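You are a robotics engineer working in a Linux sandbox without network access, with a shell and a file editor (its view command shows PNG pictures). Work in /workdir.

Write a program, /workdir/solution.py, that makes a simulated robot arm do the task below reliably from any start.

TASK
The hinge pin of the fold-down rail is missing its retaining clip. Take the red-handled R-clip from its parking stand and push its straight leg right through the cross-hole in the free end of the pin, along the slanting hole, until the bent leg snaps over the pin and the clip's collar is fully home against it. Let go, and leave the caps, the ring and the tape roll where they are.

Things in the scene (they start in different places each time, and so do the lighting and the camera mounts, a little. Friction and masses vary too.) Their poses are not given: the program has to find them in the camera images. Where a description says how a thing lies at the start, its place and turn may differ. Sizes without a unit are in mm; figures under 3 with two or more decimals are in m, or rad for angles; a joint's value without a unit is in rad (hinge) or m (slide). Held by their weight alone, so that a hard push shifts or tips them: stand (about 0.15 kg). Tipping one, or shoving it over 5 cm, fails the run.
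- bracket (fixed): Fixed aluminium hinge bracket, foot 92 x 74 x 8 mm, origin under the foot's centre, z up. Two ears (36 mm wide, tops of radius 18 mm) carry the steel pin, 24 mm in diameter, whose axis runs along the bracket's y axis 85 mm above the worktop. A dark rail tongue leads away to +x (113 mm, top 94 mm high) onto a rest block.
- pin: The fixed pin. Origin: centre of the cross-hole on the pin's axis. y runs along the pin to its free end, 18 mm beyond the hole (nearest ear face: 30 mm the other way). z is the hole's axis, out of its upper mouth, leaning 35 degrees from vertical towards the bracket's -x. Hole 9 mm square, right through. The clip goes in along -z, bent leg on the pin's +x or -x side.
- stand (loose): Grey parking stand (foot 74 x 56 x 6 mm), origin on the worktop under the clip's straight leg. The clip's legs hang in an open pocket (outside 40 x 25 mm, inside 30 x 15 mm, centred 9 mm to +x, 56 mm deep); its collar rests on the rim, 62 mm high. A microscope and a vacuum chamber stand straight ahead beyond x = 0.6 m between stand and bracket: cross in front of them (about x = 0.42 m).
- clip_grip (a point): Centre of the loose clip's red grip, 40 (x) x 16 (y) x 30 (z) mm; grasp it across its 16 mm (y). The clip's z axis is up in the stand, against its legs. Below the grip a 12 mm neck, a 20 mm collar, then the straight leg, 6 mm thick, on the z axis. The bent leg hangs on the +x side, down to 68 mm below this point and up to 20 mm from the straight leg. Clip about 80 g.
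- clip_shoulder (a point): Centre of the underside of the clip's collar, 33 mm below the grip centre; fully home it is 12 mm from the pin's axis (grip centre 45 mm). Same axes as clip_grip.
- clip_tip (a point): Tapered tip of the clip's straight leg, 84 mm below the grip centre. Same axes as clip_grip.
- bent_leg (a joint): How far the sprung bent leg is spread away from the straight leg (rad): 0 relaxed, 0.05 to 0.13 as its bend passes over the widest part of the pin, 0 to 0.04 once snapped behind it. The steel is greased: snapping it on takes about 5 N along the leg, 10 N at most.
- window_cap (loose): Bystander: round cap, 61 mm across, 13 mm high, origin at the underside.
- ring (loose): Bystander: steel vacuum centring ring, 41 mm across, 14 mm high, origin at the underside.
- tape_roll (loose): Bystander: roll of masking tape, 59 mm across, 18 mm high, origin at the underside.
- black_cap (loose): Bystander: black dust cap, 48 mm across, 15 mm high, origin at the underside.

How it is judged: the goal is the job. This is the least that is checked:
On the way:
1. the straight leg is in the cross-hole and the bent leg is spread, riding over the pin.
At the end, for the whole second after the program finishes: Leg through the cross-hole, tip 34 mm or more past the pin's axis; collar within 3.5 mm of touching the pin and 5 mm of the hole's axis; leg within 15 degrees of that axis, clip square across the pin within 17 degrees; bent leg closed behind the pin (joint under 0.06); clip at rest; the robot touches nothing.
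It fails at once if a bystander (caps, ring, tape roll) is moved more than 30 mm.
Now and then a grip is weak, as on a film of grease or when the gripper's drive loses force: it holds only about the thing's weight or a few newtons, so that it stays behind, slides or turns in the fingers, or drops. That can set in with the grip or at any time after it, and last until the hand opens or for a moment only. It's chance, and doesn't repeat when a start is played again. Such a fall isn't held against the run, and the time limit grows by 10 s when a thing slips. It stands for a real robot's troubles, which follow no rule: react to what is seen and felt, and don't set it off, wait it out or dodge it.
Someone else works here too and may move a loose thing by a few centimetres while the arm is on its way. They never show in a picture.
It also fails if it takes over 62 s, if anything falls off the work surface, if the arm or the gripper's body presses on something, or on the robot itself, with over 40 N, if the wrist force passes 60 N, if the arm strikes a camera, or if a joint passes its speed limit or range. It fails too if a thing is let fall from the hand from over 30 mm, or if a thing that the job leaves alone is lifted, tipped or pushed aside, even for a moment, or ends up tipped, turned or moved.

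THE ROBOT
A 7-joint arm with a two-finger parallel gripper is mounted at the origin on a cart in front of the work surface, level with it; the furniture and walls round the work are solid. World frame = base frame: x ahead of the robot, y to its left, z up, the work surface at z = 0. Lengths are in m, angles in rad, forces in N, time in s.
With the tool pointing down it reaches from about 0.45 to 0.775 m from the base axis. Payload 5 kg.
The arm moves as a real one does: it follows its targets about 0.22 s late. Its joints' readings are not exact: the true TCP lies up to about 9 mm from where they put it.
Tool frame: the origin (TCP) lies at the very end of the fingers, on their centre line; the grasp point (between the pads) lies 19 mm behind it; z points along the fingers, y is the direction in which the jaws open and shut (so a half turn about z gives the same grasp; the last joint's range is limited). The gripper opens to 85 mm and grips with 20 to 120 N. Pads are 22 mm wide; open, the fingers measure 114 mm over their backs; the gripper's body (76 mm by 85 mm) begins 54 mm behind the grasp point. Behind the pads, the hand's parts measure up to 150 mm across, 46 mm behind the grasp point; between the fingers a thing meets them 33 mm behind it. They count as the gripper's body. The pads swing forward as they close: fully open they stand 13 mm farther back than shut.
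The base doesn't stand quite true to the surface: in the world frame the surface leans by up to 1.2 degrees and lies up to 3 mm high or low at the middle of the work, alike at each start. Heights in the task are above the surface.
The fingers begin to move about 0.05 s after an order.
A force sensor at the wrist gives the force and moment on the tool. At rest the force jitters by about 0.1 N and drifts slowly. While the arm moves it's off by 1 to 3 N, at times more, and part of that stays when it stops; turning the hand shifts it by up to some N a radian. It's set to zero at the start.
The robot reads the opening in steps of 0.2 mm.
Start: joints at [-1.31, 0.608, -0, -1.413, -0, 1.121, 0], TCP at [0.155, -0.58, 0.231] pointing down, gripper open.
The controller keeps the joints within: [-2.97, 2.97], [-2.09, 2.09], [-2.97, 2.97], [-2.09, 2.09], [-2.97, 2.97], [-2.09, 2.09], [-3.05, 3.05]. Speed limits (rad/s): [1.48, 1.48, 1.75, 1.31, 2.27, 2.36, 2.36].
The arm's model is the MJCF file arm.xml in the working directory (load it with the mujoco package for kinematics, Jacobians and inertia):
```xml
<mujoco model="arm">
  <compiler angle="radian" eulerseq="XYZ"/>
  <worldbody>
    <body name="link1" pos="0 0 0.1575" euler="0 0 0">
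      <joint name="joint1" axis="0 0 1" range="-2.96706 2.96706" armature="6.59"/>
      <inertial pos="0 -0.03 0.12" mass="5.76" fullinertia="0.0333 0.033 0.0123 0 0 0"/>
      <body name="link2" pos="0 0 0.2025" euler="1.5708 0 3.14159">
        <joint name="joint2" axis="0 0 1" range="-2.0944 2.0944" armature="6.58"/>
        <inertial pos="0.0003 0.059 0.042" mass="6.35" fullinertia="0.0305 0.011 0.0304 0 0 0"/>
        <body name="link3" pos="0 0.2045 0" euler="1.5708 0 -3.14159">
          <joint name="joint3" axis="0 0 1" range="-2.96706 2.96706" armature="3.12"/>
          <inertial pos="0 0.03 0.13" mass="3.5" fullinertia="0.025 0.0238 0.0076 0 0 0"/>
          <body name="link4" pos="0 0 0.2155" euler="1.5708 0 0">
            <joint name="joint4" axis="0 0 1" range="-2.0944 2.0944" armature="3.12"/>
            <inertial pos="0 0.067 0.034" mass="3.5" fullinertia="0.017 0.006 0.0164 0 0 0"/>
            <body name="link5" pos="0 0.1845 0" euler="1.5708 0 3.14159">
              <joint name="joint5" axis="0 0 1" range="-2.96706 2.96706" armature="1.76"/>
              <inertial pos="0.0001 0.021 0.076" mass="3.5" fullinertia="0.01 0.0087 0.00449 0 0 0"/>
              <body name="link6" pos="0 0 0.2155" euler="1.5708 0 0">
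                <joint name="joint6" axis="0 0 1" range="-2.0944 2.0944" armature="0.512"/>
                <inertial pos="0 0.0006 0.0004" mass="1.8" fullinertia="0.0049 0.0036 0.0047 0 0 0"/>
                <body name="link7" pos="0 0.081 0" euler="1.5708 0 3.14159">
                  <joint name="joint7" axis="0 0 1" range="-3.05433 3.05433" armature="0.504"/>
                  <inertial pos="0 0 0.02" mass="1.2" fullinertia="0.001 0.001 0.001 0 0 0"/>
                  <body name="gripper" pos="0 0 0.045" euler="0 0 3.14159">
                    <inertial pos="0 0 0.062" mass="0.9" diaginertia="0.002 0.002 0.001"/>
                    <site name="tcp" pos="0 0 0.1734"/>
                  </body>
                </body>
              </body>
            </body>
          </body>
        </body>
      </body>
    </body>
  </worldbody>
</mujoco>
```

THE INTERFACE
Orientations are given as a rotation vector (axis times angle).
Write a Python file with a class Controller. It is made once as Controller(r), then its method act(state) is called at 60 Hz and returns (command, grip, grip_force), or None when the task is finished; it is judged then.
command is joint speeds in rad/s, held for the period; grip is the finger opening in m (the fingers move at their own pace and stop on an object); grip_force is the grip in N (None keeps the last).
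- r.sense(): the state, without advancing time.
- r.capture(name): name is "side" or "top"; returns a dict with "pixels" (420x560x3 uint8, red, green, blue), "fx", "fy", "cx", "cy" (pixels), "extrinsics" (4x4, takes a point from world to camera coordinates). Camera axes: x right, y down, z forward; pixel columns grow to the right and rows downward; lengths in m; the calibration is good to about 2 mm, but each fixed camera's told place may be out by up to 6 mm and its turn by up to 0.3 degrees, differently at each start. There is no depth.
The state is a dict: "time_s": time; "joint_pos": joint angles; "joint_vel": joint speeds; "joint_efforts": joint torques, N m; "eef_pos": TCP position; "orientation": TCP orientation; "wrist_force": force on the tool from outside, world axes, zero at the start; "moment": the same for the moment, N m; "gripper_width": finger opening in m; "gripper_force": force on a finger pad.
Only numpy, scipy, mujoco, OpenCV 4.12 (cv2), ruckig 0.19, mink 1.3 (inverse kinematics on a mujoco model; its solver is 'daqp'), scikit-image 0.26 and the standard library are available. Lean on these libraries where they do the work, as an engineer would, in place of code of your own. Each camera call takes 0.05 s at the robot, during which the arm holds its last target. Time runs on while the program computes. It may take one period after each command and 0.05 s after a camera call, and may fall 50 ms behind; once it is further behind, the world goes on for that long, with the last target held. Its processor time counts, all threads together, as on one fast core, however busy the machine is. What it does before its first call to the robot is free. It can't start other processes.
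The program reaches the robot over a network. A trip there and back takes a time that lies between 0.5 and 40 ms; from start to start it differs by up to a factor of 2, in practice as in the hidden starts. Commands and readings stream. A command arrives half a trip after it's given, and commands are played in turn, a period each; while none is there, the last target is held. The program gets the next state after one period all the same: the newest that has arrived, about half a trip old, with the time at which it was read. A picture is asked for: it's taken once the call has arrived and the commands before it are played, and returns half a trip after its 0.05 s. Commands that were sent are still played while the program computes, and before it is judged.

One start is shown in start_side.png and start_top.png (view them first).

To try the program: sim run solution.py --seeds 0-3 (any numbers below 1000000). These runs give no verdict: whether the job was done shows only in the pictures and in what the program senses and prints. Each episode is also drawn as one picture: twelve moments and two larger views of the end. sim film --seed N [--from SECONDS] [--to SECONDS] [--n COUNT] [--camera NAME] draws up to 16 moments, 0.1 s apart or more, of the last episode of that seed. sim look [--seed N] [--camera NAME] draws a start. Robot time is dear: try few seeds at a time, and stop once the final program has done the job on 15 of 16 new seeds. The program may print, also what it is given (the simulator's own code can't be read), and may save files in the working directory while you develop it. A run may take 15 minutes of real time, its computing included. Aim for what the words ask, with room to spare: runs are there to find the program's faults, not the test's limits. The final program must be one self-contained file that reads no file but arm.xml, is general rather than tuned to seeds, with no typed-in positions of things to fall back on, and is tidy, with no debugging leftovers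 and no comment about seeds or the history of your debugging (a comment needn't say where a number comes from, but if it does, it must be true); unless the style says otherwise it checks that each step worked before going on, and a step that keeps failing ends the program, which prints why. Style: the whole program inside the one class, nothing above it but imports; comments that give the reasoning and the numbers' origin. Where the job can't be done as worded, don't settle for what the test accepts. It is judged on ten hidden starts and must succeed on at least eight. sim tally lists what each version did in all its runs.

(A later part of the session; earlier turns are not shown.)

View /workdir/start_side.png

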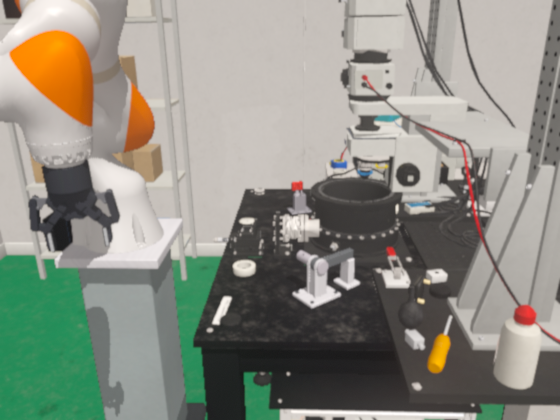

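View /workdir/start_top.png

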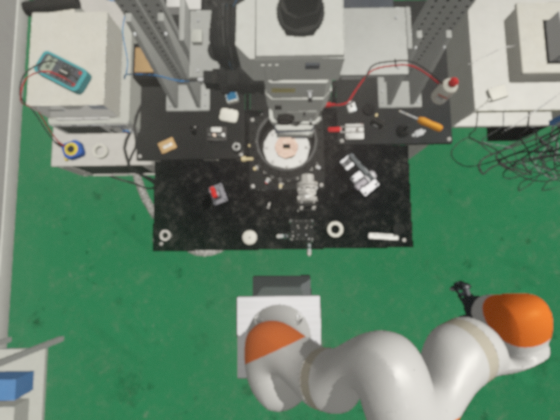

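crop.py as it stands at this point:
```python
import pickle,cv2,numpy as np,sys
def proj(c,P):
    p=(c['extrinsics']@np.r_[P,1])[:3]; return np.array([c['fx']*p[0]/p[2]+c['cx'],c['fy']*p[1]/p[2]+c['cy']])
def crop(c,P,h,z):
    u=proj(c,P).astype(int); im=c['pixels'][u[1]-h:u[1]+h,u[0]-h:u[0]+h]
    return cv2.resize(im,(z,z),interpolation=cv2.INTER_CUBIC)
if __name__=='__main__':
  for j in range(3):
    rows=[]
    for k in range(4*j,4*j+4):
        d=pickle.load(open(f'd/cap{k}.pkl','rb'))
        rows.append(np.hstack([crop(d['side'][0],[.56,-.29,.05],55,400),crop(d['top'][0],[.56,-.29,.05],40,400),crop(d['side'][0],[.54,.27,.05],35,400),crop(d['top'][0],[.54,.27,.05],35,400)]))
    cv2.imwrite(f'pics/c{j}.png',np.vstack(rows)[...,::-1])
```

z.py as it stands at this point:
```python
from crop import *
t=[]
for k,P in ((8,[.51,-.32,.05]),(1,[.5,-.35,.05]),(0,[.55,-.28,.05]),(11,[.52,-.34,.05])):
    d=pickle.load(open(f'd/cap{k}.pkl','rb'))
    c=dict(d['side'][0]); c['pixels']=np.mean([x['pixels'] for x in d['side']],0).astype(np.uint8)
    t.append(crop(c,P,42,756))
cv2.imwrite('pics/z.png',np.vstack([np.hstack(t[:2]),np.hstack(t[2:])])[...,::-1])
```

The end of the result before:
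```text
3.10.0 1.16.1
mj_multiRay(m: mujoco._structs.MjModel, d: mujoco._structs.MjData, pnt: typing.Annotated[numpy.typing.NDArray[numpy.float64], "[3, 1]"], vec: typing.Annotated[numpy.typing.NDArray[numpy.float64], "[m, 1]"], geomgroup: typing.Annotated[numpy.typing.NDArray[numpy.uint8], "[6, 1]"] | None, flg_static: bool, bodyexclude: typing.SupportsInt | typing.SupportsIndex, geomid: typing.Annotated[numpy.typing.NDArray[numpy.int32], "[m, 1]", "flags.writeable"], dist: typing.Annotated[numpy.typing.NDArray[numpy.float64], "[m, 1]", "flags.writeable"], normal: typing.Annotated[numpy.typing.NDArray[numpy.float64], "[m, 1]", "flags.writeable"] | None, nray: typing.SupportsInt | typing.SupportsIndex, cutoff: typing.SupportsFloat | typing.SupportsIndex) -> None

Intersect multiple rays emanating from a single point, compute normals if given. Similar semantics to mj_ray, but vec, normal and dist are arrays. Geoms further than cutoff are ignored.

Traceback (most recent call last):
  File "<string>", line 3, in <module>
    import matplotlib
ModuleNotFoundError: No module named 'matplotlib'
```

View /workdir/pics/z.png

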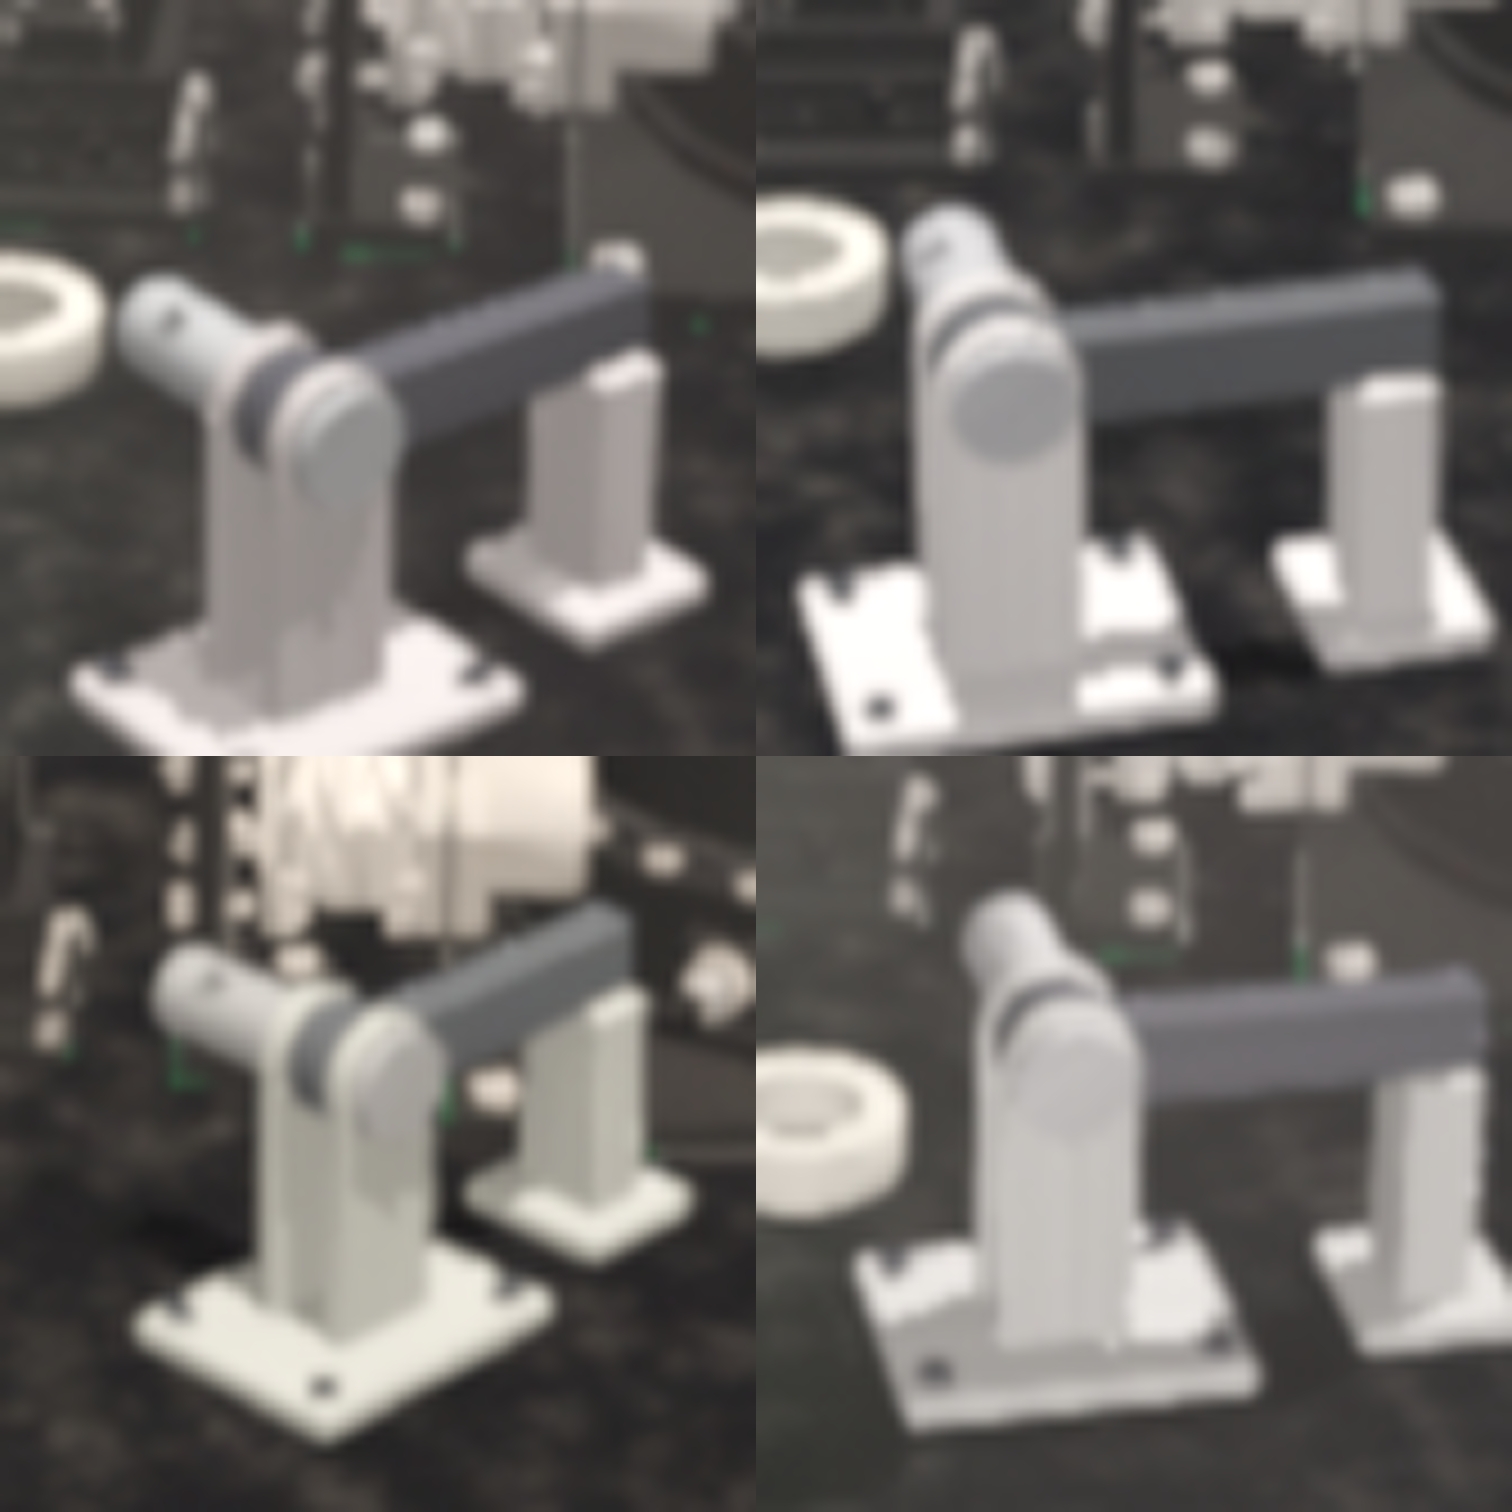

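```bash
cd /workdir; cat > v.py <<'E'
import numpy as np, cv2, mujoco, pickle, time
from scipy.spatial.transform import Rotation as Rot
from crop import proj
def model(parts):
    g=''
    for mat,kind,*n in parts:
        n=np.array(n,float)/1000
        if kind=='box':
            lo,hi=n[0::2],n[1::2]
            g+='<geom type="box" pos="%g %g %g" size="%g %g %g"/>'%(*(lo+hi)/2,*abs(hi-lo)/2)
        else: g+='<geom type="cylinder" fromto="%g %g %g %g %g %g" size="%g"/>'%tuple(n)
    m=mujoco.MjModel.from_xml_string(f'<mujoco><worldbody>{g}</worldbody></mujoco>')
    d=mujoco.MjData(m); mujoco.mj_forward(m,d)
    return m,d,np.array([p[0] for p in parts]+[-1])
def rays(c,box,S=2):
    u0,v0,u1,v1=box
    u,v=np.meshgrid(u0-.5+(np.arange((u1-u0)*S)+.5)/S,v0-.5+(np.arange((v1-v0)*S)+.5)/S)
    u=u+(np.arange(u.shape[0])%2-.5)[:,None]*.5/S; v=v-(np.arange(u.shape[1])%2-.5)[None]*.5/S
    T=np.linalg.inv(c['extrinsics'])
    d=np.stack([(u-c['cx'])/c['fx'],(v-c['cy'])/c['fy'],np.ones_like(u)],-1)@T[:3,:3].T
    return T[:3,3],d
def render(M,ry,p,R,blur=.8,S=2):
    m,d,mat=M; o,v=ry; h,w=v.shape[:2]; n=h*w
    gid=np.empty(n,np.int32); dist=np.empty(n); nr=np.empty(3*n)
    mujoco.mj_multiRay(m,d,R.T@(o-p),(v.reshape(-1,3)@R).ravel(),None,True,-1,gid,dist,nr,n,10)
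    nr=nr.reshape(-1,3); k=mat[gid]
    K=mat.max()+1
    B=np.zeros((n,4*K),np.float32)
    i=np.nonzero(k>=0)[0]
    B[i,4*k[i]]=1
    for j in range(3): B[i,4*k[i]+1+j]=nr[i,j]
    B=B.reshape(h//S,S,w//S,S,-1).mean((1,3))
    return cv2.GaussianBlur(B,(0,0),blur).reshape(-1,4*K)
G0=dict(ei=7,eo=17,hr=15,hl=5,tw=6,tz=74,tr=16,px=100,pw=10,pd=14,fw=20,fd=24,fh=6,end=65,fx=46,fy=37,bs=.8,bt=1.1)
def bracket(g):
    g=type('G',(),g)
    P=[(0,'box',-g.fx,g.fx,-g.fy,g.fy,0,8),(0,'box',g.px-g.fw,g.px+g.fw,-g.fd,g.fd,0,g.fh),(0,'box',g.px-g.pw,g.px+g.pw,-g.pd,g.pd,0,g.tz),
       (1,'box',0,113,-g.tw,g.tw,g.tz,94),(1,'cyl',0,-g.tw,85,0,g.tw,85,g.tr),(0,'cyl',0,0,85,0,g.end,85,12),(0,'cyl',0,-g.eo-g.hl,85,0,-g.eo,85,g.hr)]
    for s in(-1,1): P+=[(0,'box',-18,18,s*g.ei,s*g.eo,8,85),(0,'cyl',0,s*g.ei,85,0,s*g.eo,85,18)]
    return model(P)
def Rz(a): return Rot.from_rotvec([0,0,a]).as_matrix()
def resid(B,im):
    cov=B[:,0::4].sum(1)
    A=np.c_[B,1-cov]; w=np.ones(len(A))
    for _ in range(3):
        c=np.linalg.solve((A.T*w)@A+1e-2*np.eye(A.shape[1]),(A.T*w)@im); r=im-A@c
        w=1/(1+(r**2).mean(1)/25**2)
    return r,w,c,A
def predict(B,c): return np.c_[B,1-B[:,0::4].sum(1)]@c
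def fit(M,c,x,box,blur,it=8):
    ry=rays(c,box); im=c['pixels'][box[1]:box[3],box[0]:box[2]].reshape(-1,3).astype(float)
    f=lambda x:render(M,ry,np.r_[x[:2],0],Rz(x[2]),blur)
    st=np.array([.0015,.0015,.025]); x=x.copy()
    for _ in range(it):
        r,w,cc,A=resid(f(x),im)
        J=np.stack([(predict(f(x+e),cc)-predict(f(x-e),cc)).ravel()/2 for e in np.diag(st)],1); W=np.repeat(w,3)
        dx=np.linalg.solve((J.T*W)@J,(J.T*W)@r.ravel()); x+=dx*st*1.3
        if abs(dx).max()<.05:break
    return x,np.log1p((r**2).mean(1)/25**2).mean(),(A@cc).reshape(box[3]-box[1],-1,3)
def boxof(c,x,pad=8):
    P=np.array([[a,b,z] for a in(-.046,.125) for b in(-.04,.04) for z in(0,.1)]+[[0,.07,.1]])@Rz(x[2]).T+np.r_[x[:2],0]
    u=np.array([proj(c,p) for p in P]); return [*(u.min(0)-pad).astype(int),*(u.max(0)+pad).astype(int)]
def plane(c,u,z):
    T=np.linalg.inv(c['extrinsics']); d=T[:3,:3]@[(u[0]-c['cx'])/c['fx'],(u[1]-c['cy'])/c['fy'],1]; return T[:3,3]+d*(z-T[2,3])/d[2]
if __name__=='__main__':
    M=bracket(G0); out=[]; X=[]
    for k in range(12):
        d=pickle.load(open(f'd/cap{k}.pkl','rb')); c=d['top'][0]
        x=np.array([.52,-.31,.45]); box=boxof(c,x,25); ry=rays(c,box); im=c['pixels'][box[1]:box[3],box[0]:box[2]]
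        best=[]
        for yaw in np.arange(-.2,1.2,.1):
            x[2]=yaw; t=time.time(); b=boxof(c,x,2); B=render(M,rays(c,b),np.r_[x[:2],0],Rz(yaw)); dt=time.time()-t
            T=(B[:,0]+.35*B[:,4]).reshape(b[3]-b[1],-1)
            s=cv2.matchTemplate(im.mean(2).astype(np.float32),T,cv2.TM_CCOEFF_NORMED); _,v,_,l=cv2.minMaxLoc(s)
            u=proj(c,np.r_[x[:2],.03])+np.array(l)+box[:2]-b[:2]; best.append((v,*plane(c,u,.03)[:2],yaw))
        x=np.array(max(best)[1:]); row=[]; xs=[]
        for n,bl in(('top',1.1),('side',.8)):
            c=d[n][0]; b=boxof(c,x); x,cost,pred=fit(M,c,x,b,bl,20); xs.append(x)
            print(k,n,np.round(x*[1000,1000,57.3],1),round(cost,3),round(max(best)[0],2),round(dt,4))
            im=c['pixels'][b[1]:b[3],b[0]:b[2]]
            row+=[cv2.resize(np.clip(a,0,255).astype(np.uint8),(400,400),interpolation=cv2.INTER_CUBIC) for a in(im,pred)]
        out.append(np.hstack(row)); X.append(xs)
    pickle.dump(X,open('d/X.pkl','wb'))
    cv2.imwrite('pics/z.png',np.vstack([out[i] for i in (0,1,8)])[...,::-1])
E
OMP_NUM_THREADS=1 python v.py
```

View /workdir/pics/z.png

```text
0 top [ 531.8 -289.2   46.6] 0.309 0.92 0.004
0 side [ 539.7 -297.5   45.8] 0.655 0.92 0.004
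1 top [ 470.  -412.9   15.9] 0.207 0.86 0.0039
1 side [ 465.5 -402.4   13.4] 0.381 0.86 0.0039
2 top [ 460.7 -336.1   35.8] 0.342 0.91 0.0041
2 side [ 461.5 -332.1   33.1] 0.556 0.91 0.0041
3 top [ 525.4 -357.5   17.5] 0.152 0.93 0.004
3 side [ 524.1 -345.    16.4] 0.329 0.93 0.004
4 top [ 556.2 -309.1   17.8] 0.167 0.95 0.0039
4 side [ 561.8 -310.1   16. ] 0.321 0.95 0.0039
5 top [ 555.  -329.7   25.1] 0.143 0.94 0.0039
5 side [ 554.1 -318.6   22.8] 0.33 0.94 0.0039
6 top [ 528.9 -369.7   28.8] 0.106 0.94 0.0059
6 side [ 531.2 -353.7   26. ] 0.261 0.94 0.0059
7 top [ 550.9 -401.8   23.3] 0.173 0.91 0.0039
7 side [ 544.1 -391.4   21.1] 0.229 0.91 0.0039
8 top [ 501.9 -411.6   42.1] 0.176 0.74 0.004
8 side [ 490.6 -402.6   40.2] 0.268 0.74 0.004
9 top [ 521.5 -295.1   42.6] 0.304 0.94 0.0039
9 side [ 524.7 -295.    40.1] 0.55 0.94 0.0039
10 top [ 507.  -418.7   20.8] 0.182 0.73 0.0038
10 side [ 504.6 -401.9   18.2] 0.316 0.73 0.0038
11 top [ 492.  -372.4   16.1] 0.25 0.91 0.0039
11 side [ 498.5 -357.2   14.1] 0.409 0.91 0.0039
```

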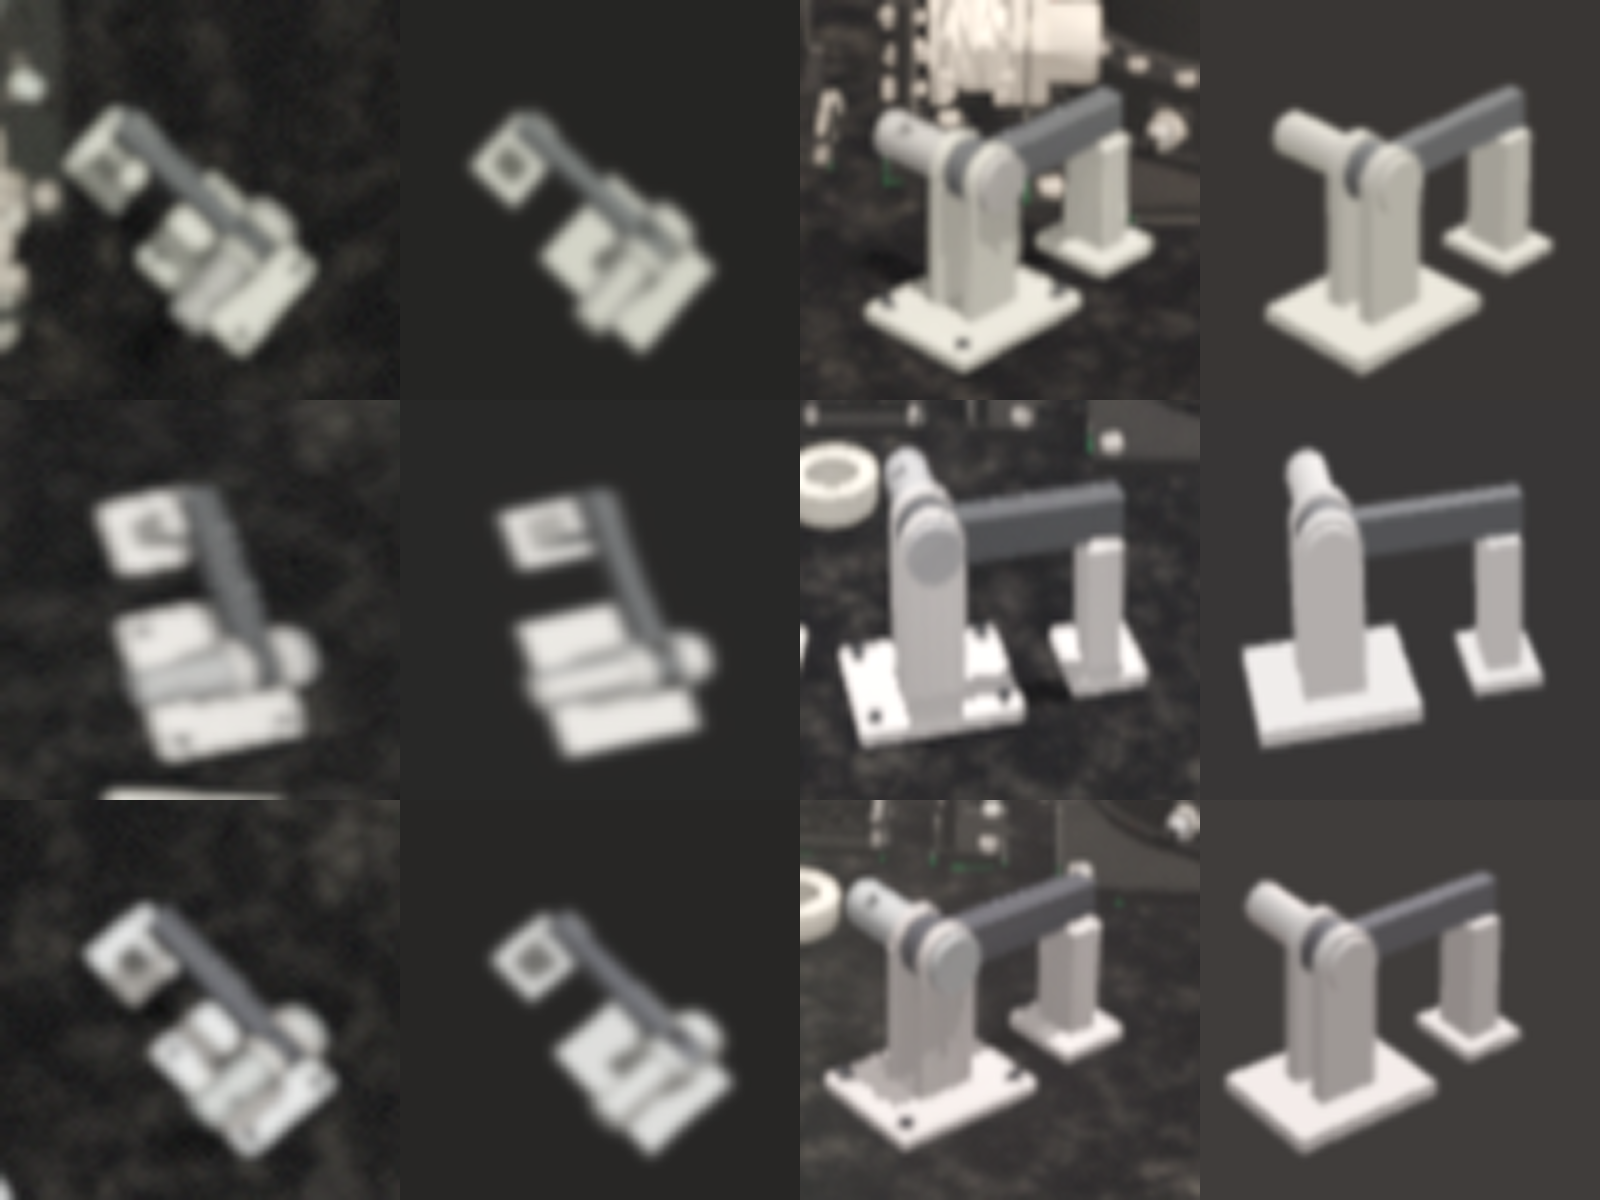

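```bash
cd /workdir; cat > g.py <<'E'
from v import *
import v,sys
gam=float(sys.argv[1])
X=pickle.load(open('d/X.pkl','rb')); g=dict(G0,lx=0,ly=0); 
keys=[k for k in g]; step={k:.7 for k in keys}; step.update(bs=.05,bt=.05,lx=.3,ly=.3)
V=[]
for k in range(12):
    d=pickle.load(open(f'd/cap{k}.pkl','rb'))
    for j,n in enumerate(('top','side')):
        c=d[n][0]; b=boxof(c,X[k][j],5); im=np.mean([x['pixels'] for x in d[n]],0)[b[1]:b[3],b[0]:b[2]].reshape(-1,3)
        V.append([n,rays(c,b),255*(im/255)**gam,X[k][j].copy()])
def rd(M,g,n,ry,x): return render(M,ry,np.r_[x[:2],0],Rot.from_rotvec(np.radians([g['lx'],g['ly'],0])).as_matrix()@Rz(x[2]),g['b'+n[0]])
st=np.array([.0015,.0015,.025])
for it in range(9):
    M=bracket(g); Gs=[[dict(g,**{k:g[k]+s*step[k]}) for s in(1,-1)] for k in keys]; Ms=[[bracket(a) for a in b] for b in Gs]
    n_=len(keys); H=np.eye(n_+72)*50; b=np.zeros(n_+72); tot=0
    for i,(n,ry,im,x) in enumerate(V):
        r,w,cc,A=resid(rd(M,g,n,ry,x),im); tot+=np.log1p((r**2).mean(1)/625).mean()
        J=[(predict(rd(m[0],a[0],n,ry,x),cc)-predict(rd(m[1],a[1],n,ry,x),cc)).ravel()/2 for m,a in zip(Ms,Gs)]
        J+=[(predict(rd(M,g,n,ry,x+e),cc)-predict(rd(M,g,n,ry,x-e),cc)).ravel()/2 for e in np.diag(st)]
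        J=np.array(J); W=np.repeat(w,3); ix=np.r_[:n_,n_+3*i:n_+3*i+3]
        H[np.ix_(ix,ix)]+=(J*W)@J.T; b[ix]+=(J*W)@r.ravel()
    dx=np.linalg.solve(H,b)*1.2
    for j,k in enumerate(keys): g[k]+=dx[j]*step[k]
    for i in range(24): V[i][3]+=dx[n_+3*i:n_+3*i+3]*st
print(gam,tot,{k:round(float(a),2) for k,a in g.items()})
D=np.array([(V[2*k][3]-V[2*k+1][3])*[1e3,1e3,57.3] for k in range(12)]); print(D.mean(0),D.std(0))
E
export OMP_NUM_THREADS=1; python g.py 1 > o1 & python g.py 2.2 > o2; wait; cat o1 o2
```

```text
1.0 6.098961239969839 {'ei': 7.09, 'eo': 17.23, 'hr': 16.67, 'hl': 6.11, 'tw': 7.61, 'tz': 72.1, 'tr': 15.43, 'px': 101.59, 'pw': 10.14, 'pd': 14.79, 'fw': 23.09, 'fd': 26.45, 'fh': 6.69, 'end': 64.91, 'fx': 47.22, 'fy': 38.3, 'bs': 0.79, 'bt': 1.12, 'lx': -0.61, 'ly': 0.73}
[-0.01362589 -9.27698608 -0.47163049] [5.52317592 7.74965769 0.3743141 ]
2.2 5.0185647443306545 {'ei': 7.65, 'eo': 16.1, 'hr': 16.62, 'hl': 5.38, 'tw': 7.01, 'tz': 71.48, 'tr': 15.85, 'px': 101.14, 'pw': 10.16, 'pd': 13.92, 'fw': 22.17, 'fd': 25.27, 'fh': 6.97, 'end': 63.75, 'fx': 46.37, 'fy': 37.13, 'bs': 0.76, 'bt': 1.01, 'lx': -0.64, 'ly': 0.55}
[ 0.16666455 -8.10820643 -0.08406782] [5.57598323 8.01033463 0.42789562]
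```

```bash
cd /workdir; cat > s.py <<'E'
from v import *
LEAN=Rot.from_rotvec(np.radians([-.64,.55,0])).as_matrix()
def stand(g):
    g=type('G',(),g)
    P=[(0,'box',g.fc-37,g.fc+37,-28,28,0,6),(0,'box',-11,29,-12.5,12.5,0,62),(1,'box',-g.hx,g.hx,-g.hy,g.hy,95-g.hz,95+g.hz),(2,'cyl',0,0,62,0,0,62+g.ch,10),(2,'cyl',0,0,62,0,0,80,g.nr),(2,'cyl',g.bx,0,50,g.bx,0,80,2)]
    return model(P)
g=dict(fc=9,hx=20,hy=8,hz=15,ch=6,nr=6,bx=17)
M=stand(g)
def lin(a): return 255*(a/255)**2.2
def fit2(M,c,x,blur,it=10):
    p=lambda x:np.r_[x[:2],-.003]
    u=proj(c,p(x)+[0,0,.055]).astype(int); box=[u[0]-22,u[1]-24,u[0]+22,u[1]+24]
    ry=rays(c,box); raw=c['pixels'][box[1]:box[3],box[0]:box[2]]; im=lin(raw).reshape(-1,3)
    f=lambda x:render(M,ry,p(x),LEAN@Rz(x[2]),blur)
    st=np.array([.0015,.0015,.06]); x=x.copy()
    for _ in range(it):
        B=f(x); cov=B[:,0::4].sum(1)
        mask=cv2.dilate((cov>.05).reshape(raw.shape[:2]).astype(np.uint8),np.ones((3,3)))
        bg=lin(cv2.inpaint(np.ascontiguousarray(raw),mask,2,cv2.INPAINT_NS)).reshape(-1,3)
        y=im-bg*(1-cov[:,None]); w=np.ones(len(B))
        for _ in range(3):
            cc=np.linalg.solve((B.T*w)@B+1e-2*np.eye(B.shape[1]),(B.T*w)@y); r=y-B@cc; w=1/(1+(r**2).mean(1)/400)
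        pr=lambda B:B@cc+bg*(1-B[:,0::4].sum(1))[:,None]
        J=np.stack([(pr(f(x+e))-pr(f(x-e))).ravel()/2 for e in np.diag(st)],1); W=np.repeat(w,3)
        dx=np.linalg.solve((J.T*W)@J,(J.T*W)@r.ravel()); x+=dx*st*1.3
    return x,np.log1p((r**2).mean(1)/400).sum(),raw,255*(np.clip(pr(B),0,255).reshape(raw.shape)/255)**(1/2.2)
out=[]
for k in range(12):
    d=pickle.load(open(f'd/cap{k}.pkl','rb')); row=[]
    for n,bl in(('top',1.0),('side',.76)):
        c=d[n][0]; im=c['pixels'].astype(int); red=(im[...,0]-im[...,1:].max(2)>50).astype(np.uint8)
        N,L,S,C=cv2.connectedComponentsWithStats(red)
        if n=='top':
            i=min(range(1,N),key=lambda i:np.linalg.norm(plane(c,C[i],.1)[:2]-[.52,.22])); P=plane(c,C[i],.1)
            e=np.linalg.eigh(np.cov(np.array([plane(c,u[::-1],.1)[:2] for u in np.argwhere(L==i)]).T))[1][:,1]; yaw=np.arctan(e[1]/e[0])
        else:
            i=min(range(1,N),key=lambda i:np.linalg.norm(proj(c,P)-C[i])); P=plane(c,C[i],.092)
        res=[fit2(M,c,np.r_[P[:2],yaw+f],bl) for f in(0,np.pi)]
        print(k,n,np.round(res[0][0]*[1e3,1e3,57.3],1),round(yaw*57.3),[round(a[1]) for a in res],S[i,4])
        row+=[cv2.resize(a.astype(np.uint8),(400,400),interpolation=cv2.INTER_CUBIC) for a in res[0][2:]]
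    out.append(np.hstack(row))
cv2.imwrite('pics/z.png',np.vstack([out[i] for i in (0,3,5,10)])[...,::-1])
E
OMP_NUM_THREADS=1 python s.py
```

View /workdir/pics/z.png

```text
0 top [486.3 243.8  -4.7] 1 [62, 199] 81
0 side [497.  220.7  -4.2] 1 [157, 327] 110
1 top [467.8 289.7  11.5] 17 [119, 162] 75
1 side [462.1 283.1   8.9] 17 [113, 201] 95
2 top [420.4 291.7 -20.4] -21 [100, 343] 75
2 side [427.7 265.4 -15.4] -21 [150, 238] 88
3 top [529.  311.2 -23.3] -26 [159, 212] 74
3 side [525.8 312.3 -19.8] -26 [110, 219] 87
4 top [513.1 271.7 -19.4] -19 [64, 260] 80
4 side [516.2 260.  -15.6] -19 [109, 218] 98
5 top [465.4 214.7 -26.9] -27 [42, 154] 67
5 side [461.9 217.9 -23. ] -27 [194, 324] 107
6 top [547.2 277.9 -10.1] -6 [68, 296] 69
6 side [554.3 273.2  -9.5] -6 [150, 345] 95
7 top [494.3 211.6  18.4] 23 [29, 156] 61
7 side [487.8 203.4  12.9] 23 [217, 325] 109
8 top [473.6 288.4  22.6] 27 [124, 326] 65
8 side [458.2 282.6  27.4] 27 [116, 242] 83
9 top [545.7 229.6  -8.1] -3 [74, 223] 72
9 side [550.1 205.   -4.5] -3 [238, 413] 109
10 top [451.1 165.6  19.6] 22 [39, 110] 58
10 side [447.9 178.2  24. ] 22 [159, 287] 106
11 top [455.8 300.  -23.5] -21 [65, 103] 74
11 side [463.  305.  -24.3] -21 [101, 214] 77
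```

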